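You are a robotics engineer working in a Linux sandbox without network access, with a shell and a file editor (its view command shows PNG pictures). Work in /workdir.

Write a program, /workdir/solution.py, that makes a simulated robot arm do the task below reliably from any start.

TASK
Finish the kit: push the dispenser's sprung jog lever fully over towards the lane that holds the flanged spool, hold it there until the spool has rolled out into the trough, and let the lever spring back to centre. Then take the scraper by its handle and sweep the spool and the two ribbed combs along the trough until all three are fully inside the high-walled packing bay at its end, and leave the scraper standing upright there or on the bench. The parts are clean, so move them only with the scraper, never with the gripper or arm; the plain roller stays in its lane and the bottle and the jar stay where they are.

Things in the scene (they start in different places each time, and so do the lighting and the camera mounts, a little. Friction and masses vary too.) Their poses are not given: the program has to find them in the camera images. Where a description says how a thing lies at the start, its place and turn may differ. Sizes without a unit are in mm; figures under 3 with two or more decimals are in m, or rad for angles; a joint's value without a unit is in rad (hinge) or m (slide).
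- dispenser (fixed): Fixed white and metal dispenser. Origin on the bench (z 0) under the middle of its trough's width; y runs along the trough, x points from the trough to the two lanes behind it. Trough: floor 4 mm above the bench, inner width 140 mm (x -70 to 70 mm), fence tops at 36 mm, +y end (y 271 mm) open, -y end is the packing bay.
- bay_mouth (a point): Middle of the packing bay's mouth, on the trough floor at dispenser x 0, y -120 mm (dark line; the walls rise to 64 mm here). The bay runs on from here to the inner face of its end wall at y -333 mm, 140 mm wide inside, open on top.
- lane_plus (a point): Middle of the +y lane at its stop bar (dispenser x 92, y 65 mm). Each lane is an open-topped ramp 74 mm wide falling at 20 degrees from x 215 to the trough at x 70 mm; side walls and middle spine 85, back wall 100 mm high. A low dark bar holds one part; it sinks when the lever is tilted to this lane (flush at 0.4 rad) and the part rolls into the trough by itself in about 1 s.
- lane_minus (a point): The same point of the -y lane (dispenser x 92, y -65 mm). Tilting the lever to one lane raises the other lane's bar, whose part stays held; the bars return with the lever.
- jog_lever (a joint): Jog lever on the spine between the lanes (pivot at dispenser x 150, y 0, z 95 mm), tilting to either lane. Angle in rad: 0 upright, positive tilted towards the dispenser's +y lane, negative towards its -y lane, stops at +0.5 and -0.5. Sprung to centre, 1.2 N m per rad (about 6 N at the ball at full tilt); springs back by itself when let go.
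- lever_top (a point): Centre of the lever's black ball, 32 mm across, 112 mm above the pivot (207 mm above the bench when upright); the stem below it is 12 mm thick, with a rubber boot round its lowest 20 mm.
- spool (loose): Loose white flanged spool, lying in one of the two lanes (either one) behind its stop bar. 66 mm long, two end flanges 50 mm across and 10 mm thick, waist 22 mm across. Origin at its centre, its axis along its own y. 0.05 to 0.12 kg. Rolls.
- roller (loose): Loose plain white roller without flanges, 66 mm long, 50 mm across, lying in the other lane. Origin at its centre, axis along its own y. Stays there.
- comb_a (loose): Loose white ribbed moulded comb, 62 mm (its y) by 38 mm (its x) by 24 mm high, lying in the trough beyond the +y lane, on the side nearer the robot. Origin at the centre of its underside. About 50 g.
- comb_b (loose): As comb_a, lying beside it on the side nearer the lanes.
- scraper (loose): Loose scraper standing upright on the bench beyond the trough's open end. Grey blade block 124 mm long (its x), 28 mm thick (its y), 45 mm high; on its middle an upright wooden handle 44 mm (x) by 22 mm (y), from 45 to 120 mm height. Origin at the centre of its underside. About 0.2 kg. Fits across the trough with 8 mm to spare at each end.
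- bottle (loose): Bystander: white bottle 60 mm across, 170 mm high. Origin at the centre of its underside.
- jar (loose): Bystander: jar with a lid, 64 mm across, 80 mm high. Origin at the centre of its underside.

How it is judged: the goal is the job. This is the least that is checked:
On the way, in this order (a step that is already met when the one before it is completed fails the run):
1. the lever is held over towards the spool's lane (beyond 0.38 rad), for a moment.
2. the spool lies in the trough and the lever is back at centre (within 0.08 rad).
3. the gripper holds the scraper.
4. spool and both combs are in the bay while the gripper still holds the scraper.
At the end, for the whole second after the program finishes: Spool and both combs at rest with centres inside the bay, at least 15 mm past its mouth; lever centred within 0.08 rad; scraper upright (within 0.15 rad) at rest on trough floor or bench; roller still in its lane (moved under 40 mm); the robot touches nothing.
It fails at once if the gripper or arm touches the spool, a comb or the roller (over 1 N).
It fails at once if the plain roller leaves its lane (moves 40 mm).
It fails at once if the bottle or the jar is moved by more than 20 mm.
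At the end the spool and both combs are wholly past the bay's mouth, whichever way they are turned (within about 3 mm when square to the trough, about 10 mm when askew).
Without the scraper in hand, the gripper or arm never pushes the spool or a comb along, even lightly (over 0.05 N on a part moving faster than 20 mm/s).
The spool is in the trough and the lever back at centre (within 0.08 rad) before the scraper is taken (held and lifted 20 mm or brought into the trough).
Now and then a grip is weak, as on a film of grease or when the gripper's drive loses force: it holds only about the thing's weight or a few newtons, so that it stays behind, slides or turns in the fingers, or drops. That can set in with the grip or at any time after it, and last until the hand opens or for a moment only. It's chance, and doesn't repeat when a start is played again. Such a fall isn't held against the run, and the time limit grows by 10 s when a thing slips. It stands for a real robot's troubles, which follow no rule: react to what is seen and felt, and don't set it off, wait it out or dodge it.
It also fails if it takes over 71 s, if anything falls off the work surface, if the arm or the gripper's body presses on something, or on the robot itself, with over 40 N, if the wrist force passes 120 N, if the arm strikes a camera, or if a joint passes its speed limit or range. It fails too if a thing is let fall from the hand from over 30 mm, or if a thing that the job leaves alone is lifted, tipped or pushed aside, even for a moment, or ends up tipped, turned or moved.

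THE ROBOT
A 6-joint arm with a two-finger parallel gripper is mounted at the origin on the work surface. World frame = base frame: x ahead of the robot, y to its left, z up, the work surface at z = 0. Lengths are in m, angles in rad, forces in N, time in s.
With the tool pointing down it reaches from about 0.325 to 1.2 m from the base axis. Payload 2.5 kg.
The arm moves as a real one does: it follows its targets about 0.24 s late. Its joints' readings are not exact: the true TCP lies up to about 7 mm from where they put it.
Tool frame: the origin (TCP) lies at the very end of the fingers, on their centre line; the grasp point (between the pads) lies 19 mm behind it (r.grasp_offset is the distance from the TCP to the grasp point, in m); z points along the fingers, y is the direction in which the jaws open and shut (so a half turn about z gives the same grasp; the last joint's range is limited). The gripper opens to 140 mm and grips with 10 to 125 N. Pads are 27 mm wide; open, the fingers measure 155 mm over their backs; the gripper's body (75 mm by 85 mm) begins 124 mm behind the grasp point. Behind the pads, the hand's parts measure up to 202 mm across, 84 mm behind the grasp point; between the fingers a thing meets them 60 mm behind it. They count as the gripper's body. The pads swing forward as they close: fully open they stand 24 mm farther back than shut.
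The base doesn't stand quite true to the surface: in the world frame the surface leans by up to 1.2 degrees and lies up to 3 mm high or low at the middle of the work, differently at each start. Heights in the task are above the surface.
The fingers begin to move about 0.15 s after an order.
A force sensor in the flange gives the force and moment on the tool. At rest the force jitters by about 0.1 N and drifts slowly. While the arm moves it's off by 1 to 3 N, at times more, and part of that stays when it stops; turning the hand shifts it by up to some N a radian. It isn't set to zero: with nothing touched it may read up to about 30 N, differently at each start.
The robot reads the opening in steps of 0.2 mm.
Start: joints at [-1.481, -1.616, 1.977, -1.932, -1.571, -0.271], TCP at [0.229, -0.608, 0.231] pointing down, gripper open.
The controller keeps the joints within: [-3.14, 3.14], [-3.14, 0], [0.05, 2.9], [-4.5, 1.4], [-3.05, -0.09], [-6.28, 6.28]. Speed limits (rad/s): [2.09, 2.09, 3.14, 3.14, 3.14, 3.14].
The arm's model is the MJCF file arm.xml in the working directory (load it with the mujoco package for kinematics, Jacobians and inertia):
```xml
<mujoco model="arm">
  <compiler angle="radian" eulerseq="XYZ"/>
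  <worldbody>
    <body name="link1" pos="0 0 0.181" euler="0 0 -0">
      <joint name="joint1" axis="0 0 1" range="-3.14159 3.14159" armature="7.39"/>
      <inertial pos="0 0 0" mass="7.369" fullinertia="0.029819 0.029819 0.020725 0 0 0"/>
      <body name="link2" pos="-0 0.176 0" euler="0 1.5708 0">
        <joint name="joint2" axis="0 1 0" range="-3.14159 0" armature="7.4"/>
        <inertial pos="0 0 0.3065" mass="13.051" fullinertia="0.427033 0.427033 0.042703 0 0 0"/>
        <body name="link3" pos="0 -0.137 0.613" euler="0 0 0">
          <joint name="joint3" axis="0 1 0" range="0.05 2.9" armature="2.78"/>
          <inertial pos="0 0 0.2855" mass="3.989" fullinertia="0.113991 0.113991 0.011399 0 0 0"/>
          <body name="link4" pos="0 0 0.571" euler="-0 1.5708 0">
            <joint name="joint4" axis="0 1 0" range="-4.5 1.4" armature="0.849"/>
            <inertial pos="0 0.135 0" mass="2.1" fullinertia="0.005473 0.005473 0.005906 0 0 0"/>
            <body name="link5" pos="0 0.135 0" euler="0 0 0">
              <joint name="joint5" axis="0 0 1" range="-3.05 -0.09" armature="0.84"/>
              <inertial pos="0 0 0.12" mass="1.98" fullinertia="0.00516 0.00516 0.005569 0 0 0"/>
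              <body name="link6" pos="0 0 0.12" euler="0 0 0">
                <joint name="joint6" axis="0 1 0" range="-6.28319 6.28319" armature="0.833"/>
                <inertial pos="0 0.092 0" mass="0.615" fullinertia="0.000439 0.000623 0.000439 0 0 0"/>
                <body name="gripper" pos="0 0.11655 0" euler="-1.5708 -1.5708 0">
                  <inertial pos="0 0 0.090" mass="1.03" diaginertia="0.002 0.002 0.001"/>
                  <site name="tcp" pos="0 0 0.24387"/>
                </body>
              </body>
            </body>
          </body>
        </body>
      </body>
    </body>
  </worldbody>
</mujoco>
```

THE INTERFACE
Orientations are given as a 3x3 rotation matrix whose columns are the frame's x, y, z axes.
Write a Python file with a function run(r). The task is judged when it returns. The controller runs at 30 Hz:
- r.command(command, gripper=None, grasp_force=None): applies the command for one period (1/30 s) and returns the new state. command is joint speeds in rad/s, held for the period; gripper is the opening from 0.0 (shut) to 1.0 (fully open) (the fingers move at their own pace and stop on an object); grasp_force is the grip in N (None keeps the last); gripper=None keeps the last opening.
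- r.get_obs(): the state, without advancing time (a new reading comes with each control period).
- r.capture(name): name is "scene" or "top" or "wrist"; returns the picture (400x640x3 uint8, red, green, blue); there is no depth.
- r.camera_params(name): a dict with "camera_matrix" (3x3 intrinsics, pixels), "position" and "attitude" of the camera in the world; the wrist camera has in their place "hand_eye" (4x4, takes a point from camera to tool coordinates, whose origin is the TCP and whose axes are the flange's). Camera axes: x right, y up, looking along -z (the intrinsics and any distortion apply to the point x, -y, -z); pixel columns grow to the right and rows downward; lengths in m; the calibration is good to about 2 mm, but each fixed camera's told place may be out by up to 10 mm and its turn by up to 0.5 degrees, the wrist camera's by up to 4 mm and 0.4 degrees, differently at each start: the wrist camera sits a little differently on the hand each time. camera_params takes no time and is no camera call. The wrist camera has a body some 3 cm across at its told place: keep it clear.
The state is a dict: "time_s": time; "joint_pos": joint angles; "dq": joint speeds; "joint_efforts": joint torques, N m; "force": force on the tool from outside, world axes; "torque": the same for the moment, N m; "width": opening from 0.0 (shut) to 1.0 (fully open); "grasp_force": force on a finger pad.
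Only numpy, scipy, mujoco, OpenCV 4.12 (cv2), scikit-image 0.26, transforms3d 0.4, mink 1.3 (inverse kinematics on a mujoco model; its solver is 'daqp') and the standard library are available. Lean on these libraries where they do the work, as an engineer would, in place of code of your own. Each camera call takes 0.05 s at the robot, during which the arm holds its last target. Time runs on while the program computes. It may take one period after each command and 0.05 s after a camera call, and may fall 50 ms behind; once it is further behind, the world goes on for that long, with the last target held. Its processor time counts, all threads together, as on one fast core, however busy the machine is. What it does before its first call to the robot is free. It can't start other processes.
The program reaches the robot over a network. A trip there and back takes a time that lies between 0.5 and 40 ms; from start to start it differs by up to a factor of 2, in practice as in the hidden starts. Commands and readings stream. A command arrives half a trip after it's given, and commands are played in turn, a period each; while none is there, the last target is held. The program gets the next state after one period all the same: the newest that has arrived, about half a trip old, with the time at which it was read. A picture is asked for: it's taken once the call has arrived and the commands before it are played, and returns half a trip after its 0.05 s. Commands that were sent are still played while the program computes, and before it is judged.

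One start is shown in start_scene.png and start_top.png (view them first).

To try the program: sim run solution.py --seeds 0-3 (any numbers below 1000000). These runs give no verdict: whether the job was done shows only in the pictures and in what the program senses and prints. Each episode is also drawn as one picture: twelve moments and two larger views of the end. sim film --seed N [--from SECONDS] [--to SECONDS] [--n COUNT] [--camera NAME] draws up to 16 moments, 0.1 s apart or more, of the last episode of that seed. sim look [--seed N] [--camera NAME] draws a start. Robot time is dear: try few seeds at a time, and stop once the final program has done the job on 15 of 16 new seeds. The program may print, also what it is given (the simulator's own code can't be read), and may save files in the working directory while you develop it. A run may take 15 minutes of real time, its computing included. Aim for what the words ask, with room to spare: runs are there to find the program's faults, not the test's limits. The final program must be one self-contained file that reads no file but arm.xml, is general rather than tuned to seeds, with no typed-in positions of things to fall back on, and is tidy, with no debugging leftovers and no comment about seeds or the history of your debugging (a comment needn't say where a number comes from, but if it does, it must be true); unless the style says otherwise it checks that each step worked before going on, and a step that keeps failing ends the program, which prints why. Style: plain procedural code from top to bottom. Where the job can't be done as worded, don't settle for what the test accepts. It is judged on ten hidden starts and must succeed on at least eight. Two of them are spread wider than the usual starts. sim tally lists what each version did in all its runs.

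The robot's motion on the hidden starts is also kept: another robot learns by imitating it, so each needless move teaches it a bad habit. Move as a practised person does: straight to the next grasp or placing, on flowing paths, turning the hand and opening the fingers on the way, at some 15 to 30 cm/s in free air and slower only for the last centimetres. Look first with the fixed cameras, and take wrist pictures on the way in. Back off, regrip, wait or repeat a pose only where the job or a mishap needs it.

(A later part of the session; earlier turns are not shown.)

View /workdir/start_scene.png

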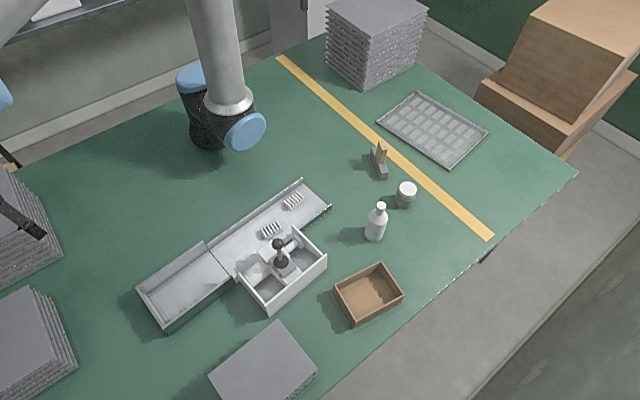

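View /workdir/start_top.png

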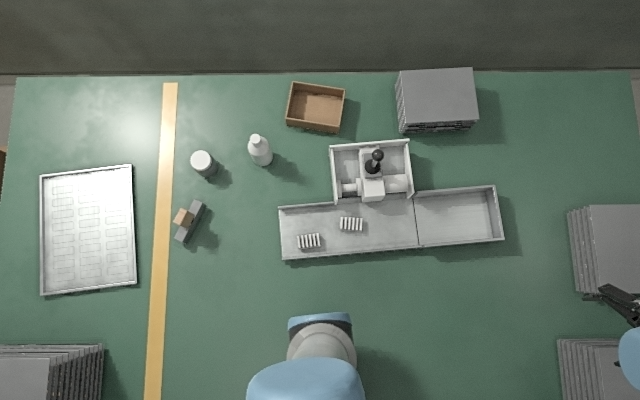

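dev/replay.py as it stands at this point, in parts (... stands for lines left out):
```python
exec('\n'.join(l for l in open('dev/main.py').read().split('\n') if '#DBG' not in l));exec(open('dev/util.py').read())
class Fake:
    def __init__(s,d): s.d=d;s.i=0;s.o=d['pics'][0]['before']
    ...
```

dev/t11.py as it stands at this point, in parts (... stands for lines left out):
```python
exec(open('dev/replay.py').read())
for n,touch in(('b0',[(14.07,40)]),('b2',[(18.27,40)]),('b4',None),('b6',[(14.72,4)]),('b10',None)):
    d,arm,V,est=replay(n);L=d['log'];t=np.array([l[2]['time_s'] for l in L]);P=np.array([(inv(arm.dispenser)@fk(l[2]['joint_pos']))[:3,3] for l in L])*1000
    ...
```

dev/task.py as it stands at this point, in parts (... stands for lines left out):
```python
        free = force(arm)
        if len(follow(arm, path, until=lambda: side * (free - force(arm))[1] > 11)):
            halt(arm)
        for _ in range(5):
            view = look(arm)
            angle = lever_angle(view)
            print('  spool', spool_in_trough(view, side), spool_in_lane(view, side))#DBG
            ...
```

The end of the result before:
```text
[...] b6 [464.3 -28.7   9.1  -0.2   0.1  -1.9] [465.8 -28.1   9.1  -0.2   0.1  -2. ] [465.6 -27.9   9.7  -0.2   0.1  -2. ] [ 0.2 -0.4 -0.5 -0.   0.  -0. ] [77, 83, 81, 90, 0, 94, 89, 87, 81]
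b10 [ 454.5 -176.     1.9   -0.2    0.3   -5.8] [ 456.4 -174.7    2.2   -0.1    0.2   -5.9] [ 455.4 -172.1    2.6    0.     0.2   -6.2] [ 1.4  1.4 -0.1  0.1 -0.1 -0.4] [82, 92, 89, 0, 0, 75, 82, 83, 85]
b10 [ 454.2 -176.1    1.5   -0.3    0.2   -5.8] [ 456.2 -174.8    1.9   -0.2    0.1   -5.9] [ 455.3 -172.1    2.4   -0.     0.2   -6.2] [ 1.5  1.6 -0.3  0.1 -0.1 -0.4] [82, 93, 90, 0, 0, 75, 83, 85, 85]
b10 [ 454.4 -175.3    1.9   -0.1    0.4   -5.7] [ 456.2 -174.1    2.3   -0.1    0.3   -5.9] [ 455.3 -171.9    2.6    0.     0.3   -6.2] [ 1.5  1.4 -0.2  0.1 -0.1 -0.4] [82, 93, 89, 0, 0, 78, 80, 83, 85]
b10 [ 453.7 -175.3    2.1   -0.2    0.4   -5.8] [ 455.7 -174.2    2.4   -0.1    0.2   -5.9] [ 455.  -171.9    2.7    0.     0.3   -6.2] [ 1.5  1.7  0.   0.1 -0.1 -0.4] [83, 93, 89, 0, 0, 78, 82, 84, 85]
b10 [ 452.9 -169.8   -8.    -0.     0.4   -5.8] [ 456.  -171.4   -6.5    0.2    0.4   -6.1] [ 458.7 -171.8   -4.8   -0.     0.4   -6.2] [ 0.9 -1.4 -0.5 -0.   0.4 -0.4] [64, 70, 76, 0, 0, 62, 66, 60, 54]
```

```bash
cd /workdir; export OMP_NUM_THREADS=1 OPENBLAS_NUM_THREADS=1; cat > dev/ed.py <<'E'
s=open('dev/main.py').read()
def cut(a,b,new):
    global s
    i=s.index(a);j=s.index(b,i) if b else len(s);s=s[:i]+new+s[j:]
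def rep(a,b):
    global s
    assert s.count(a)==1,(s.count(a),a);s=s.replace(a,b)
def save(): open('dev/main.py','w').write(s)
E
python - <<'E'
exec(open('dev/ed.py').read())
rep('''    seen, agreement, noise = fit_edges([view], DISPENSER, np.eye(4), 2.5 * np.sqrt(np.diag(expected)))
''','''    spread = 2.5 * np.sqrt(np.diag(expected))
    guess = np.eye(4)
    if spread[2] > 0.007:
        # From a wrong height the fit settles on the wrong side of the thin walls, so try several.
        rough = [fit_edges([view], DISPENSER, frame((0, 0, z)), spread) for z in np.arange(-spread[2], spread[2], 0.005)]
        guess = max(rough, key=lambda fit: fit[1])[0]
    seen, agreement, noise = fit_edges([view], DISPENSER, guess, spread)
    noise += np.diag([0.04] * 3 + [0.08] * 3) ** 2 * max(0.75 - agreement, 0) ** 2
''')
save()
E
python dev/t12.py b0 b4 b6 b10 | cut -c1-200; python dev/t11.py
cat > dev/t13.py <<'E'
exec(open('dev/replay.py').read())
ims=[]
def clutter(view):
    floor = lattice(np.arange(-0.058, 0.06, 0.001), np.arange(FINISH_Y + 0.03, 0.12, 0.001), [0.024])[:, :, 0]
    px=project(view,floor);sl=sample(view.slopes,px)
    return [round(float(cv2.blur(a.clip(0,.3),(31,31)).max()),3) for a in(abs(sl[...,0]),abs(sl[...,1]))]
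for n in('b0','b2','b4','b6','b10'):
    d,arm,V,est=replay(n)
    for i,v in V.items():
        if i>6 and v.pose[1,3]<-.04:
            print(n,i,round(v.pose[1,3],2),clutter(v),round(best_spool(v,np.arange(-.045,.068,.003),np.arange(-.07,.1,.003),.029,np.arange(-1.6,1.6,.2))[1],2))
    for i in(3,4): ims.append(draw(V[i],[],4)[700:1200,900:1500])
cv2.imwrite('dev/m.png',mont(ims[4:],3))
E
python dev/t13.py
```

View /workdir/dev/m.png

```text
b0 [432.7 -22.9   4.9   0.1  -0.4  -8.1] [431.8 -20.5   5.5   0.1  -0.4  -8.3] [431.5 -20.2   5.8   0.2  -0.4  -8.4] [-0.5  2.2  0.   0.1 -0.1 -0.3] [64, 49, 61, 86, 86, 85, 63, 85, 83]
b0 [433.3 -23.    4.6  -0.   -0.4  -8.1] [432.1 -20.4   5.3   0.1  -0.4  -8.3] [431.7 -20.1   5.6   0.1  -0.4  -8.4] [-0.3  2.2 -0.2  0.1 -0.1 -0.3] [64, 62, 53, 64, 86, 85, 87, 86, 83]
b0 [432.  -23.1   4.4   0.   -0.4  -8.1] [431.6 -20.5   5.1   0.1  -0.4  -8.3] [431.3 -20.2   5.5   0.2  -0.3  -8.4] [-0.5  2.5 -0.3  0.1 -0.1 -0.3] [54, 57, 60, 61, 85, 86, 87, 85, 83]
b0 [433.  -22.3   4.9   0.1  -0.5  -8.1] [431.9 -20.2   5.4   0.2  -0.4  -8.3] [431.5 -20.1   5.8   0.2  -0.4  -8.4] [-0.4  2.3  0.1  0.1 -0.1 -0.3] [61, 61, 59, 73, 86, 86, 62, 85, 83]
b0 [433.  -23.2   4.5   0.   -0.4  -8.1] [432.  -20.5   5.2   0.1  -0.4  -8.3] [431.6 -20.2   5.6   0.2  -0.4  -8.4] [-0.4  2.2 -0.2  0.1 -0.1 -0.3] [63, 63, 58, 78, 86, 86, 63, 85, 84]
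b4 [554.4  -3.9   2.5  -0.4   0.1  -7.1] [554.6  -3.7   2.6  -0.4   0.   -7.2] [555.   -3.8   2.9  -0.5   0.1  -7.2] [ 0.3  0.  -1.   0.1  0.1 -0.2] [55, 55, 55, 53, 63, 76, 76, 76, 88]
b4 [554.3  -3.6   2.9  -0.3  -0.   -7.1] [554.7  -3.6   2.9  -0.4  -0.   -7.2] [555.   -3.8   3.2  -0.5   0.1  -7.2] [ 0.2  0.1 -0.7  0.1  0.1 -0.2] [56, 53, 56, 75, 76, 78, 61, 76, 88]
b4 [554.5  -3.7   2.7  -0.4   0.2  -7. ] [554.8  -3.6   2.8  -0.4   0.1  -7.2] [555.1  -3.7   3.1  -0.5   0.2  -7.2] [ 0.3 -0.2 -1.   0.1  0.1 -0.2] [53, 54, 56, 56, 76, 76, 76, 76, 88]
b4 [555.   -3.8   2.6  -0.5   0.   -7.1] [555.1  -3.6   2.7  -0.4   0.   -7.2] [555.3  -3.6   3.   -0.5   0.1  -7.2] [ 0.5 -0.2 -0.9  0.1  0.1 -0.2] [52, 57, 55, 59, 77, 76, 74, 76, 88]
b4 [554.2  -3.6   2.7  -0.4  -0.   -7.1] [554.5  -3.4   2.7  -0.4  -0.   -7.2] [554.8  -3.6   3.1  -0.5   0.1  -7.2] [ 0.3  0.2 -0.8  0.1  0.1 -0.2] [56, 56, 56, 53, 77, 76, 74, 76, 88]
b6 [464.3 -28.7   8.5  -0.2   0.1  -2. ] [465.6 -28.    8.6  -0.2   0.   -2. ] [465.5 -27.7   9.2  -0.2   0.1  -2. ] [ 0.4 -0.1 -0.8 -0.   0.  -0. ] [45, 58, 56, 59, 76, 75, 67, 77, 83]
b6 [464.7 -28.6   8.6  -0.3   0.1  -1.9] [465.9 -28.2   8.8  -0.2   0.   -2. ] [465.7 -27.8   9.4  -0.2   0.1  -2. ] [ 0.5 -0.3 -0.7 -0.   0.1 -0. ] [54, 61, 55, 55, 75, 74, 63, 77, 83]
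b6 [464.6 -29.1   9.   -0.3   0.   -1.9] [465.9 -28.5   9.1  -0.2  -0.   -2. ] [465.7 -28.    9.7  -0.2   0.   -2. ] [ 0.3 -0.3 -0.3 -0.   0.1  0. ] [62, 58, 56, 77, 73, 62, 45, 76, 83]
b6 [464.5 -28.1   8.5  -0.2   0.   -2. ] [465.6 -27.6   8.6  -0.2   0.   -2. ] [465.4 -27.5   9.2  -0.2   0.1  -2.1] [ 0.6 -0.1 -0.8 -0.   0.  -0. ] [45, 58, 58, 56, 76, 76, 63, 76, 83]
b6 [463.9 -28.3   8.7  -0.1   0.   -1.9] [465.6 -27.8   8.8  -0.1  -0.   -2. ] [465.4 -27.6   9.3  -0.1   0.   -2. ] [ 0.3 -0.  -0.6 -0.   0.  -0. ] [54, 53, 51, 53, 77, 76, 60, 77, 82]
b10 [ 454.5 -176.     1.8   -0.2    0.2   -5.8] [ 456.4 -174.7    2.2   -0.1    0.1   -5.9] [ 455.4 -172.1    2.5    0.     0.2   -6.2] [ 1.4  1.4 -0.2  0.1 -0.1 -0.4] [60, 62, 61, 82, 82, 69, 68, 82,
b10 [ 454.3 -176.6    1.2   -0.3    0.3   -5.7] [ 456.3 -175.1    1.7   -0.2    0.2   -5.9] [ 455.4 -172.2    2.1    0.     0.2   -6.2] [ 1.4  1.4 -0.6  0.1 -0.1 -0.4] [57, 63, 61, 62, 83, 82, 82, 82,
b10 [ 454.5 -176.7    2.1   -0.3    0.2   -5.7] [ 456.4 -175.2    2.4   -0.2    0.1   -5.9] [ 455.5 -172.3    2.8   -0.     0.2   -6.2] [ 1.3  1.3  0.1  0.1 -0.1 -0.4] [63, 63, 63, 82, 82, 82, 56, 82,
b10 [ 453.8 -175.8    1.7   -0.2    0.3   -5.8] [ 455.8 -174.5    2.    -0.1    0.2   -5.9] [ 455.  -172.     2.4    0.     0.2   -6.2] [ 1.4  1.7 -0.2  0.1 -0.1 -0.4] [59, 63, 65, 62, 82, 82, 82, 82,
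b10 [ 454.5 -176.1    2.4   -0.2    0.3   -5.7] [ 456.3 -174.8    2.7   -0.1    0.2   -5.9] [ 455.4 -172.2    3.     0.     0.2   -6.2] [ 1.3  1.2  0.2  0.1 -0.1 -0.4] [64, 64, 62, 82, 82, 74, 55, 83,
b0 grasp z 67.0 66.3 loose fit 67.8 touch [np.float64(61.3)] [431.5 -20.2   5.8   0.2  -0.4  -8.4]
b2 grasp z 60.8 61.0 loose fit 66.0 touch [np.float64(56.4)] [ 522.8 -166.    -0.7    0.5   -0.9   -7.1]
b4 grasp z 64.7 64.9 loose fit 69.5 touch [np.float64(62.1), np.float64(62.1)] [555.   -3.8   2.9  -0.5   0.1  -7.2]
b6 grasp z 62.2 61.3 loose fit 65.8 touch [np.float64(68.1)] [465.5 -27.7   9.2  -0.2   0.1  -2. ]
b10 grasp z 67.0 65.4 loose fit 68.8 touch [np.float64(60.7), np.float64(63.0)] [ 455.4 -172.1    2.5    0.     0.2   -6.2]
b0 11 -0.06 [0.181, 0.061] 0.35
b0 12 -0.11 [0.191, 0.047] 0.34
b0 13 -0.2 [0.198, 0.057] 0.32
b0 14 -0.05 [0.186, 0.042] 0.35
b0 19 -0.1 [0.009, 0.036] 0.2
b0 20 -0.11 [0.007, 0.033] 0.21
b2 12 -0.05 [0.194, 0.072] 0.37
b2 15 -0.05 [0.19, 0.076] 0.34
b2 18 -0.05 [0.19, 0.074] 0.35
b2 21 -0.05 [0.194, 0.07] 0.33
b2 24 -0.05 [0.196, 0.072] 0.37
b4 11 -0.06 [0.135, 0.102] 0.35
b4 12 -0.11 [0.152, 0.099] 0.33
b4 13 -0.2 [0.168, 0.111] 0.39
b4 14 -0.05 [0.137, 0.094] 0.39
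b4 19 -0.1 [0.014, 0.053] 0.18
b4 20 -0.1 [0.01, 0.06] 0.17
b6 10 -0.1 [0.012, 0.052] 0.18
b6 11 -0.11 [0.015, 0.051] 0.17
b10 11 -0.06 [0.115, 0.133] 0.34
b10 12 -0.11 [0.124, 0.146] 0.38
b10 13 -0.2 [0.144, 0.175] 0.41
b10 19 -0.1 [0.019, 0.029] 0.16
b10 20 -0.1 [0.01, 0.032] 0.13
```

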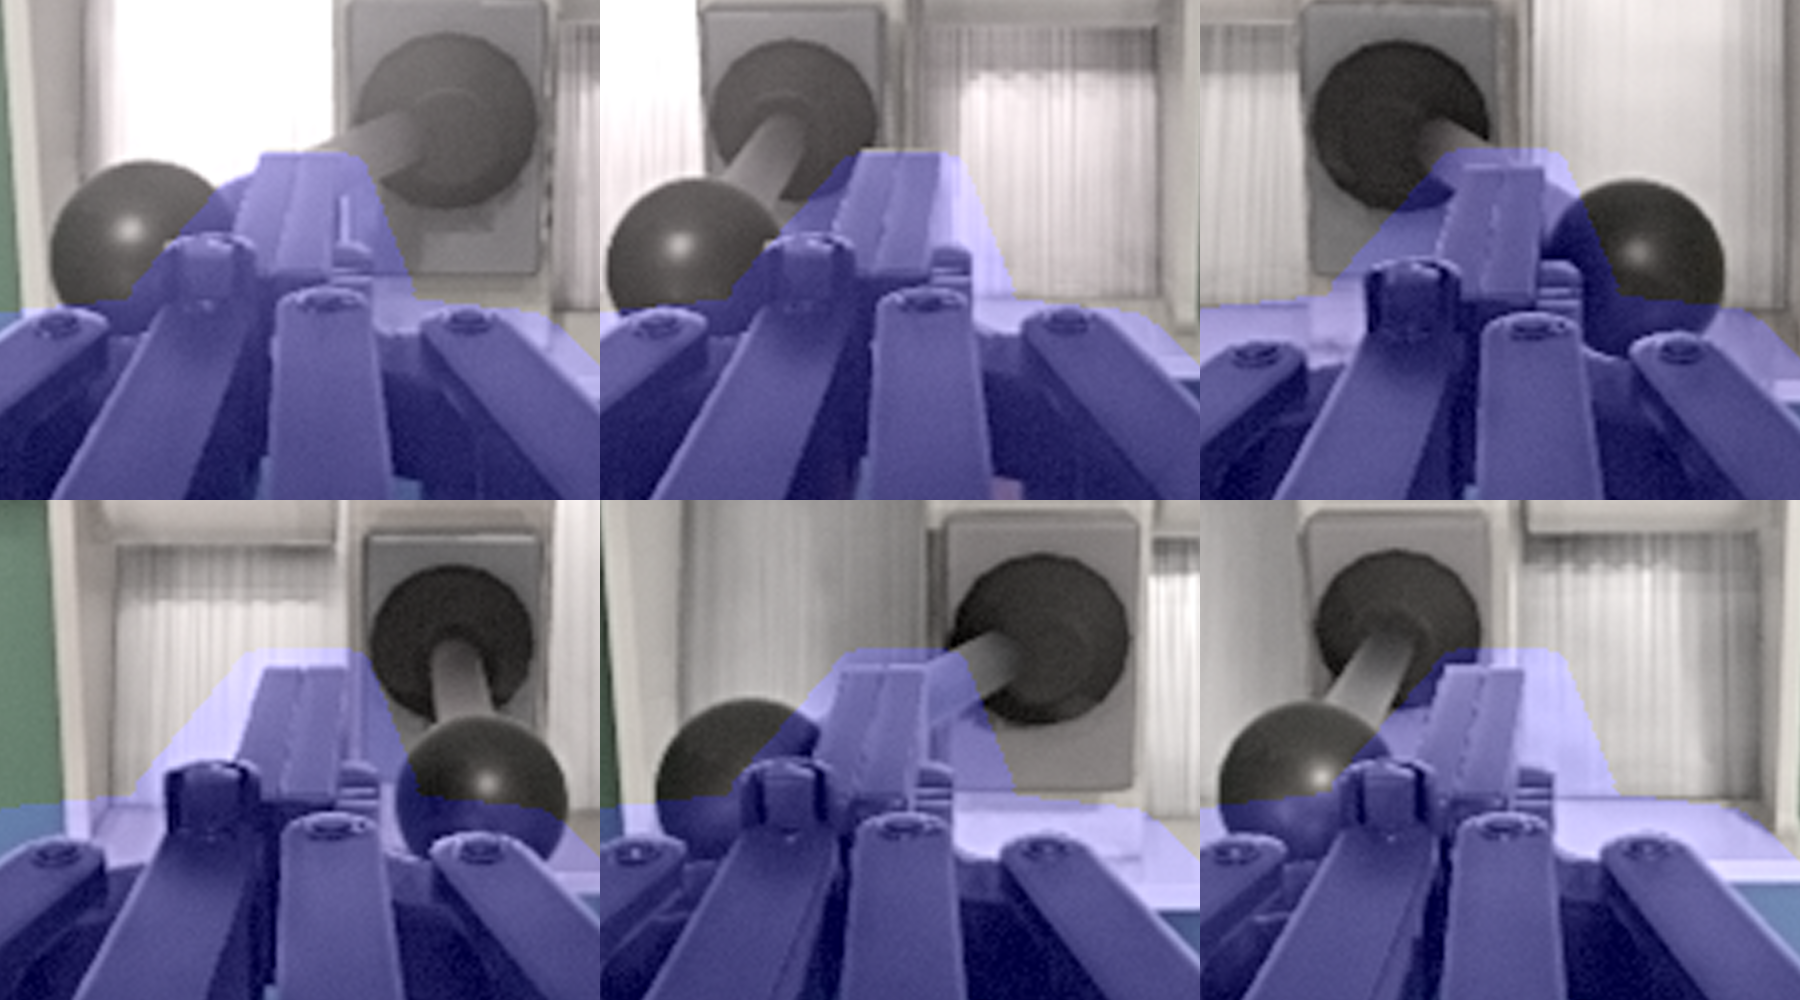

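```bash
cd /workdir; export OMP_NUM_THREADS=1 OPENBLAS_NUM_THREADS=1; python - <<'E'
exec(open('dev/ed.py').read())
rep("0.008, 0.026, 0.037, 0.050, 0.064","0.007, 0.026, 0.036, 0.048, 0.062")
rep("FINISH_Y = MOUTH_Y - 0.002  # the blade's front is then 16 mm","FINISH_Y = MOUTH_Y - 0.003  # the blade's front is then 17 mm")
rep("np.linspace(-0.002, 0.002, 5)).reshape(-1, 2)\n    places = np.array([(*(ball_centre(angle) + (shift, 0, 0)), 0) for angle, shift in trials])",
    "np.linspace(-0.005, 0.005, 11)).reshape(-1, 2)\n    places = np.array([(*(ball_centre(angle) + (shift, 0, 0)), 0) for angle, shift in trials])")
# spool: smooth waist
rep("    radius, turn, y = np.transpose(outline)\n","    outline += [(WAIST_RADIUS, 0, y) for y in np.linspace(-0.009, 0.009, 8)]\n    radius, turn, y = np.transpose(outline)\n")
rep("tangents[radius == WAIST_RADIUS] = 0, 1, 0","tangents[:8] = 0, 1, 0")
rep('''reshape(len(places), 6, 4).mean(2)
        scores = np.average(np.sqrt(strokes), 1, (2, 2, 2, 2, 1, 1)) ** 2
''','''reshape(len(places), 8, 4).mean(2)
        # The last two strokes lie across the waist, where a comb has ribs and the spool is smooth.
        scores = np.average(np.sqrt(strokes[:, :6]), 1, (2, 2, 2, 2, 1, 1)) ** 2 * (1 - strokes[:, 6:].min(1))
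''')
rep("score > 0.36","score > 0.31")
cut("        for _ in range(4):\n            view = look(arm)","        follow(arm, plan(arm, lever_waypoint(side, 0.2",'''        if watch_spool_roll_out(arm, side):
            return side
''')
rep("def release_spool(",'''def watch_spool_roll_out(arm, side):
    """With the lever held: whether the spool has left its lane.

    A spool that rebounds from the fence is awaited, because the lowered bar lets it roll off the ramp again
    whereas the raised bar would stop it in the lane's mouth."""
    start, last_x, last_time = arm.state["time_s"], None, None
    while True:
        view = look(arm)
        now = arm.state["time_s"]
        out = side * lever_angle(view) > 0.42 and spool_in_lane(view, side) < 0.3
        spool = spool_in_trough(view, side * LANE_Y, 0.015, 0.4)
        if out and spool is not None and last_x is not None:
            speed = (spool[0] - last_x) / (now - last_time)
            if speed < 0.01 or spool[0] + speed ** 2 / (2 * ROLLING_DECELERATION) < 0.055:
                return True
        if now - start > (0.8 if spool is None else 2.5):
            return out
        if spool is not None:
            last_x, last_time = spool[0], now
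        wait(arm, 0.07)


def release_spool(''')
rep("OPEN_END_Y, MOUTH_Y","ROLLING_DECELERATION = 0.025\nOPEN_END_Y, MOUTH_Y")
rep("scraper_offset=np.array([0, 0, -GRIP_HEIGHT]))","scraper_offset=None, handle_rows=None, gripped_at=None)")
cut("def open_fingers","def take_scraper",'''def open_fingers(arm, opening):
    arm.opening = opening
    wait(arm, 1.0, lambda: jaw_gap(arm) > HANDLE_THICKNESS + 0.012)


def hand_in_view(arm, view):
    """The hand's frame, z up, when the wrist picture was taken."""
    return view.pose @ FLIP @ inv(arm.hand_eye) @ FLIP


def handle_rows(arm, view):
    """First and last picture row of the wood between the fingers, or None if there is none."""
    ends = project(view, apply(hand_in_view(arm, view), HANDLE_ENDS + arm.scraper_offset))
    rows = np.arange(100, 360)
    strip = lattice(np.arange(-6.0, 7), rows)
    strip[..., 0] += np.interp(rows, ends[:, 1], ends[:, 0])
    wood = sample(tints(view)[1], strip).mean(0) > 0.5
    runs = np.flatnonzero(np.diff(np.r_[0, wood, 0])).reshape(-1, 2) + rows[0] - 0.5
    return max((run for run in runs if run[1] - run[0] > 35), key=np.ptp, default=None)


def grip(arm, ground):
    """Close on the handle of the scraper that stands at that height, and note how it sits in the fingers."""
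    arrive(arm, 0.006)
    for _ in range(3):
        arm.opening = 0.0
        wait(arm, 0.7, lambda: grip_is_firm(arm))
        arm.scraper_offset = np.array([0, 0, ground - hand_pose(arm)[2]])
        view = look(arm)
        rows = handle_rows(arm, view)
        if grip_is_firm(arm) and rows is not None:
            held = hand_in_view(arm, view) @ frame(arm.scraper_offset)
            seen, _, _ = fit_edges([view], SCRAPER, held, (0.004, 0.006, 0.006, 0.01, 0.02, 0.02), (0, 1, 2))
            arm.scraper_offset[1] = (inv(held) @ seen)[1, 3]
            print('  grip', arm.scraper_offset * 1000, rows - project(view, apply(held, HANDLE_ENDS))[:, 1])#DBG
            # Something wood-coloured behind the handle would make it seem longer.
            rows[1] = min(rows[1], rows[0] + np.ptp(project(view, apply(held, HANDLE_ENDS))[:, 1]) + 3)
            arm.handle_rows, arm.gripped_at = rows, arm.state["time_s"]
            return
        print("The grip is slack; gripping again.")
        print('  slack', jaw_gap(arm), arm.state["grasp_force"], rows)#DBG
        open_fingers(arm, REGRIP_OPENING)
    raise StepFailed("the fingers did not get a firm grip on the scraper's handle")


''')
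rep("            grip(arm, seen)\n","            grip(arm, ground_under_hand(arm))\n")
rep("def grasp_pose(",'''def in_trough(arm):
    return abs(arm.pose[0]) < 0.05 and arm.pose[1] < START_Y + 0.01


def ground_under_hand(arm):
    return FLOOR if in_trough(arm) and arm.pose[1] < OPEN_END_Y else 0.0


def blade_height(arm):
    return hand_pose(arm)[2] + arm.scraper_offset[2]


def grasp_pose(''')
i=s.rindex("def in_trough");j=s.index("def room_left");s=s[:i]+s[j:]
rep("HANDLE_THICKNESS, HANDLE_TOP = 0.022, 0.120\n","HANDLE_THICKNESS, HANDLE_TOP = 0.022, 0.120\nHANDLE_ENDS = np.array([(0.022, 0, 0.045), (-0.022, 0, HANDLE_TOP)])    # of its outline in a wrist picture\n")
rep("FULL_OPENING, READY_OPENING, FINGER_THICKNESS = 0.140, 0.052, 0.0075","FULL_OPENING, READY_OPENING, REGRIP_OPENING = 0.140, 0.052, 0.042\nFINGER_THICKNESS = 0.0075")
cut("def scraper_near_hand","# ---------------------------------------------------------------- sweeping",'''def check_hold(arm):
    """Take a wrist picture and make sure that the scraper still sits in the fingers as it was gripped."""
    if grip_is_firm(arm):
        view = look(arm)
        rows = handle_rows(arm, view)
        print('  rows', None if rows is None else rows - arm.handle_rows)#DBG
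        if rows is not None and abs(rows[0] - arm.handle_rows[0]) < 3.5 and rows[1] > arm.handle_rows[1] - 7:
            return view
    print('  SLIP', arm.state["time_s"], jaw_gap(arm), arm.state["grasp_force"])#DBG
    halt(arm)
    raise Slipped


def carry(arm, path, until=lambda: False):
    """Follow the path with the scraper, feeling for resistance and watching the grip."""
    usual, unseen = force(arm), 0.0
    for count, pose in enumerate(path):
        if until():
            return
        step(arm, pose)
        unseen += PERIOD
        push = force(arm) - usual
        lifting_off = arm.state["time_s"] < arm.gripped_at + 0.35
        usual += push * (1 if lifting_off else 0.06)
        if not lifting_off and max(norm(push[:2]), push[2]) > BLOCKED_FORCE:
            print('  BLOCKED', arm.state["time_s"], push, hand_pose(arm))#DBG
            halt(arm, recoil=0.1)
            arrive(arm)
            check_hold(arm)
            raise Blocked
        sweeping = in_trough(arm) and blade_height(arm) < 2 * OVER_FLOOR
        if not grip_is_firm(arm) or (unseen > (1.3 if sweeping else 0.6) and count < len(path) - 8):
            check_hold(arm)
            unseen = 0.0


def scraper_between_fingers(arm):
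    """Where the scraper's underside is, if it is upright, by the outline of its handle; None if it is gone."""
    view = look(arm)
    rows = handle_rows(arm, view)
    if rows is None:
        return None
    hand = hand_in_view(arm, view)
    heights = np.arange(ground_under_hand(arm), max(blade_height(arm), FLOOR) + 0.003, 0.001) - hand[2, 3]
    places = lattice(np.arange(-0.04, 0.04, 0.0005), [0], heights, [0]).reshape(-1, 4)
    misses = np.abs(project(view, apply(hand, placed(HANDLE_ENDS, places)))[..., 1] - rows)
    return apply(hand, places[(3 * misses[:, 0] + misses[:, 1]).argmin(), :3])


def regrip(arm, bystanders):
    """After a slip: stand the scraper down, let go, see where it is and take it again."""
    arrive(arm)
    ground = ground_under_hand(arm)
    place = scraper_between_fingers(arm) if jaw_gap(arm) > HANDLE_THICKNESS / 2 else None
    print('  regrip', place, hand_pose(arm))#DBG
    if place is not None:
        if place[2] > ground + 0.006:
            touch_down(arm, [], place[2] - ground + 0.003, 0.025)
        open_fingers(arm, REGRIP_OPENING)
        wait(arm, 0.15)
        place = scraper_between_fingers(arm)
        print('  regrip', place, hand_pose(arm))#DBG
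    if place is not None:
        if in_trough(arm) and place[2] > ground + 0.014:
            ground = place[2]
        follow(arm, plan(arm, (*grasp_pose(frame((*place[:2], ground), arm.pose[3]), bystanders, arm.pose[3]), 0.1)))
        grip(arm, ground)
        return
    arm.opening = READY_OPENING if jaw_gap(arm) > HANDLE_THICKNESS / 2 else 0.0
    x, y, _, yaw = arm.pose
    follow(arm, plan(arm, (x, y, 0.26, yaw, FAST)))
    arm.opening = FULL_OPENING
    wait(arm, 1.2, lambda: jaw_gap(arm) > FULL_OPENING - 0.005)
    span = np.arange(-0.25, 0.25, 0.005)
    scraper = find_scraper([look(arm)], lattice(x + span, y + span, [FLOOR / 2])[:, :, 0])
    grasp = grasp_pose(scraper, bystanders, FACING)
    take_scraper(arm, plan(arm, (*grasp[:2], 0.24, grasp[3], FAST), *way_down_to(grasp)), scraper, bystanders)


''')
rep("    for _ in range(3):\n        seen, agreement, _ = fit_edges([look(arm)], SCRAPER, scraper","    for _ in range(5):\n        seen, agreement, _ = fit_edges([look(arm)], SCRAPER, scraper")
rep("def touch_down(arm, way, depth):","def touch_down(arm, way, depth, speed=0.016):")
rep("(x, y, z - 0.001, yaw, 0.014), (x, y, z - depth, yaw, 0.014)","(x, y, z - 0.001, yaw, speed), (x, y, z - depth, yaw, speed)")
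rep("blade_at(arm, *at, waist_top + 0.005, turn, 0.05)]\n    if not touch_down(arm, way, 0.015)","blade_at(arm, *at, waist_top + 0.003, turn, 0.05)]\n    if not touch_down(arm, way, 0.017)")
rep('''    return [blade_at(arm, *at, height + 0.005, turn), blade_at(arm, 0, at[1], waist_top + 0.005, speed=0.1),
            blade_at(arm, 0, at[1] - 0.012, waist_top + 0.005, speed=0.06)]''','''    height += 0.005
    return [blade_at(arm, *at, height, turn), blade_at(arm, 0, at[1], height, speed=0.1),
            blade_at(arm, 0, at[1] - 0.012, height, speed=0.06), blade_at(arm, 0, at[1] - 0.04, height, speed=SWEEP_SPEED),
            blade_at(arm, 0, SPOOL_GOAL_Y + 0.009, height, speed=SWEEP_SPEED)]''')
rep("Returns the waypoints that centre the blade again, still between the flanges.","Returns the waypoints that centre the blade again and, still between the flanges, take the spool into the bay.")
rep('''        way = roll_spool_clear(arm, spool)
        carry(arm, plan(arm, *way, blade_at(arm, 0, deep_y - 0.04, OVER_COMBS + 0.008, speed=0.15)))
''','''        carry(arm, plan(arm, *roll_spool_clear(arm, spool)))
''')
rep("    deep_y = MOUTH_Y - 0.075\n","")
rep("blade_at(arm, 0, deep_y, OVER_COMBS","blade_at(arm, 0, SPOOL_GOAL_Y + 0.047, OVER_COMBS")
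rep("    if spool is None:\n        return OVER_COMBS","    if spool is None or spool[1] < SPOOL_GOAL_Y + 0.03:\n        return OVER_COMBS")
rep("START_Y = OPEN","SPOOL_GOAL_Y = MOUTH_Y - 0.115\nSTART_Y = OPEN")
cut("def trough_is_empty","def sweep_parts",'''def trough_is_empty(view):
    """Whether the floor behind the blade shows neither a comb's ribs nor the spool."""
    floor = lattice(np.arange(-0.058, 0.06, 0.001), np.arange(FINISH_Y + 0.03, 0.12, 0.001), [0.024])[:, :, 0]
    ribs = cv2.blur(np.abs(sample(view.slopes, project(view, floor))[..., 0]).clip(0, 0.3), (31, 31)).max()
    print('  ribs', ribs)#DBG
    return ribs < 0.025 or (ribs < 0.07 and spool_in_trough(view, 0.02, 0.09, 1.6) is None)


''')
rep('''            if in_trough(arm) and arm.pose[2] + arm.scraper_offset[2] < 2 * OVER_FLOOR:
                clear_y''','''            if in_trough(arm) and blade_height(arm) < 2 * OVER_FLOOR:
                clear_y''')
cut("            if in_trough(arm):\n                y = arm.pose[1]","        if not turns_after_jam",'''            y, sweeping = arm.pose[1], blade_height(arm) < 2 * OVER_FLOOR
            if not in_trough(arm) or y > OPEN_END_Y:
                regrip(arm, bystanders)
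            elif sweeping and y < FINISH_Y + 0.012:
                return
            else:
                clear_y = min(y + 0.05, START_Y) if sweeping else clear_y
                spool_first, search = True, (y - 0.085, 0.09, 1.6)
''')
rep('''"""Stand the scraper on the floor, where it closes the bay, and draw the hand away."""
    touch_down(arm, [], 0.014)''','''"""Ease the blade off the parts, stand it on the floor, where it closes the bay, and draw the hand away."""
    touch_down(arm, [blade_at(arm, 0, max(FINISH_Y + 0.005, arm.pose[1]), OVER_FLOOR - 0.001, speed=0.04)], 0.014)''')
rep("    open_fingers(arm)\n    follow(arm, plan(arm, (*arm.pose[:2]","    open_fingers(arm, READY_OPENING)\n    follow(arm, plan(arm, (*arm.pose[:2]")
rep("            arrive(arm, 0.006)\n            if trough","            arrive(arm, 0.004)\n            if trough")
save()
E
cat > dev/t14.py <<'E'
exec(open('dev/replay.py').read())
for n in sys.argv[1:]:
    d,arm,V,est=replay(n);o=[]
    for i,v in V.items():
        if i>2 and i<15:
            p,s=best_spool(v,np.arange(-.045,.068,.003),np.arange(-.1,.1,.003),.029,np.arange(-1.6,1.6,.2));o.append(f"{i}:({p[0]*1e3:.0f},{p[1]*1e3:.0f}){s:.2f}")
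    print(n,*o,[(round(float(spool_in_lane(V[i],1)),2),round(float(spool_in_lane(V[i],-1)),2)) for i in range(4)],lever_angle(V[3]).round(2),lever_angle(V[4]).round(2))
E
python dev/t14.py b0 b2 b4 b6 b10;  timeout 2500 dev/go.sh 1,2,5,9 c dev/main.py | grep -v ' look \|lane\|lever'; python dev/pics.py c{1,2,5,9}:3,-2,-1
```

View /workdir/dev/m.png

```text
b0 3:(-12,-64)0.47 4:(6,80)0.41 5:(-12,98)0.29 6:(-3,80)0.47 7:(-42,98)0.00 8:(-6,98)0.30 9:(57,-64)0.35 10:(57,-64)0.40 11:(-3,68)0.36 12:(-9,56)0.33 13:(-3,77)0.32 14:(-12,56)0.35 [(0.23, 0.67), (0.32, 0.5), (0.24, 0.52), (0.21, 0.11)] -0.51 -0.01
b2 3:(-3,-64)0.51 4:(-6,50)0.38 5:(-27,98)0.32 6:(45,-64)0.55 7:(-45,-100)0.00 8:(51,95)0.15 9:(-12,56)0.33 10:(45,-76)0.45 11:(45,-64)0.54 12:(-9,32)0.35 13:(-9,32)0.35 14:(45,-67)0.36 [(0.22, 0.41), (0.22, 0.69), (0.22, 0.59), (0.21, 0.15)] -0.52 -0.01
b4 3:(-12,-64)0.34 4:(57,-64)0.47 5:(57,-61)0.55 6:(57,-64)0.42 7:(-24,92)0.34 8:(-30,89)0.38 9:(-27,89)0.38 10:(57,-64)0.64 11:(-30,62)0.36 12:(-30,77)0.32 13:(-30,68)0.40 14:(-27,74)0.36 [(0.18, 0.58), (0.26, 0.43), (0.15, 0.56), (0.14, 0.05)] -0.51 -0.01
b6 3:(-9,68)0.46 4:(-6,68)0.59 5:(66,95)0.08 6:(-6,68)0.49 7:(-42,11)0.00 8:(-6,68)0.50 9:(-42,20)0.48 10:(63,59)0.17 11:(-42,-91)0.20 [(0.51, 0.19), (0.42, 0.35), (0.46, 0.21), (0.11, 0.12)] 0.51 0.0
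b10 3:(-27,-64)0.51 4:(-18,50)0.36 5:(-45,-100)0.00 6:(60,-70)0.34 7:(-45,-100)0.00 8:(-24,98)0.16 9:(-18,80)0.26 10:(57,-64)0.41 11:(-21,50)0.34 12:(-15,56)0.37 13:(-18,44)0.41 14:(-18,56)0.35 [(0.21, 0.52), (0.22, 0.6), (0.23, 0.53), (0.2, 0.14)] -0.51 -0.01
seed 1: ran (21.59 s, 3.12 s of it while the program computed)
  peaks (forces smoothed over 0.04 s; joint_speed as a share of its limit): {'wrist_N': 24.12, 'joint_speed': 0.38}
  printed:
    2.75 [0.13 0.32 0.08 0.15 0.17 0.17]
      spool [-0.013 -0.066  0.029  0.   ] 0.53
      spool [ 0.009 -0.065  0.029  0.   ] 0.52
      spool [ 0.032 -0.065  0.029  0.   ] 0.48
      spool [ 0.044 -0.065  0.029  0.   ] 0.48
      spool [ 0.056 -0.065  0.029  0.   ] 0.48
      spool [ 0.063 -0.064  0.029  0.   ] 0.51
      spool [ 0.055 -0.065  0.029  0.   ] 0.49
      spool [ 0.013 -0.064  0.029  0.   ] 0.48
      scraper [  37.8  410.5   -0.6   -3.    -5.2 2722.8] 0.78 [ 0.037  0.407  0.065 -3.585]
      grip [  0.      1.011 -64.151] [-2.697  0.19 ]
      spool [-0.008 -0.064  0.029  0.   ] 0.56
      way 0.026 0.07 [] 0.002929986984842721 0
      rows [1. 0.]
      rows [1. 0.]
      rows [1. 0.]
      rows [1. 0.]
      ribs 0.010384465
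      touch True 1.6547385934986003 [-4.  -4.  -3.9  7.5]
      standing 0.8808510638297873
    Done: the spool and both combs are in the bay, and the scraper stands at its mouth.
    key fb3010
seed 2: ran (23.67 s, 3.87 s of it while the program computed)
  peaks (forces smoothed over 0.04 s; joint_speed as a share of its limit): {'wrist_N': 26.28, 'joint_speed': 0.51}
  printed:
    3.225 [0.12  0.395 0.17  0.025 0.495 0.08 ]
      spool [-0.01  -0.064  0.029  0.   ] 0.53
      spool [ 0.01  -0.064  0.029  0.   ] 0.54
      spool [ 0.028 -0.064  0.029  0.   ] 0.55
      spool [ 0.039 -0.064  0.029  0.   ] 0.58
      spool [ 0.05  -0.064  0.029  0.   ] 0.57
      spool [ 0.064 -0.064  0.029  0.   ] 0.62
      spool [ 0.063 -0.064  0.029  0.   ] 0.62
      spool [ 0.019 -0.065  0.029  0.   ] 0.47
      scraper [-217.5  564.2   -2.    -0.6   -3.  3004.4] 0.81 [-0.22   0.564  0.064 -3.24 ]
      grip [  0.    -0.17 -62.58] [-1.523  1.404]
      spool [ 0.    -0.062  0.029 -0.08 ] 0.47
      way 0.026 0.07 [] 0.002577497277070022 0
      rows [0. 0.]
      rows [1. 0.]
      rows [1. 0.]
      rows [1. 1.]
      rows [1. 2.]
      ribs 0.017287914
      touch True -1.7550625399783069 [-9.9 -9.7 -9.1  4.2]
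      standing 0.8085106382978723
    Done: the spool and both combs are in the bay, and the scraper stands at its mouth.
    key c80cd0
seed 5: ran (19.76 s, 2.35 s of it while the program computed)
  peaks (forces smoothed over 0.04 s; joint_speed as a share of its limit): {'wrist_N': 19.04, 'joint_speed': 0.47}
  printed:
    2.1417 [0.045 0.485 0.08  0.155 0.325 0.17 ]
      spool [-0.003  0.067  0.029  0.08 ] 0.7
      spool [-0.003  0.066  0.029  0.08 ] 0.69
      spool [-0.003  0.066  0.029  0.08 ] 0.71
      scraper [   2.5  394.     2.3   -1.1   -4.6 2174.3] 0.84 [ 0.004  0.388  0.068 -4.117]
      grip [  0.      0.566 -66.973] [-0.592  1.894]
      spool [-0.002  0.066  0.029  0.08 ] 0.59
      way 0.026 0.07 [] 0.003433407303470086 0
      rows [ 1. -1.]
      rows [1. 0.]
      rows [1. 0.]
      rows [1. 0.]
      rows [1. 1.]
      ribs 0.014995737
      touch True 1.0330637495328392 [-1.6 -2.6 -2.8  3.6]
      standing 0.7222222222222222
    Done: the spool and both combs are in the bay, and the scraper stands at its mouth.
    key dfc900
seed 9: ran (20.29 s, 2.85 s of it while the program computed)
  peaks (forces smoothed over 0.04 s; joint_speed as a share of its limit): {'wrist_N': 22.09, 'joint_speed': 0.43}
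  printed:
    2.75 [0.14  0.345 0.17  0.275 0.21  0.17 ]
      spool [-0.013  0.072  0.029 -0.2  ] 0.71
      spool [-0.013  0.072  0.029 -0.2  ] 0.71
      spool [-0.013  0.072  0.029 -0.2  ] 0.62
      scraper [ 68.5 445.9   0.5   0.9   1.3 908. ] 0.82 [ 0.07   0.442  0.065 -2.224]
      grip [  0.     -1.392 -65.129] [-1.634 22.387]
      spool [-0.012  0.072  0.029 -0.2  ] 0.66
      way 0.026 0.07 [] 0.002501652432128289 0
      rows [ 1.    -3.978]
      rows [ 1.    -2.978]
      rows [ 0.    -2.978]
      rows [ 1.    -2.978]
      ribs 0.015709521
      touch True 2.170600930615829 [-5.4 -5.5 -5.3  1.8]
      standing 0.797979797979798
    Done: the spool and both combs are in the bay, and the scraper stands at its mouth.
    key 4ac52d
seed 1 drawn, picture: /workdir/pics/film_33_1.png
seed 2 drawn, picture: /workdir/pics/film_33_2.png
seed 5 drawn, picture: /workdir/pics/film_33_5.png
seed 9 drawn, picture: /workdir/pics/film_33_9.png
4 run
```

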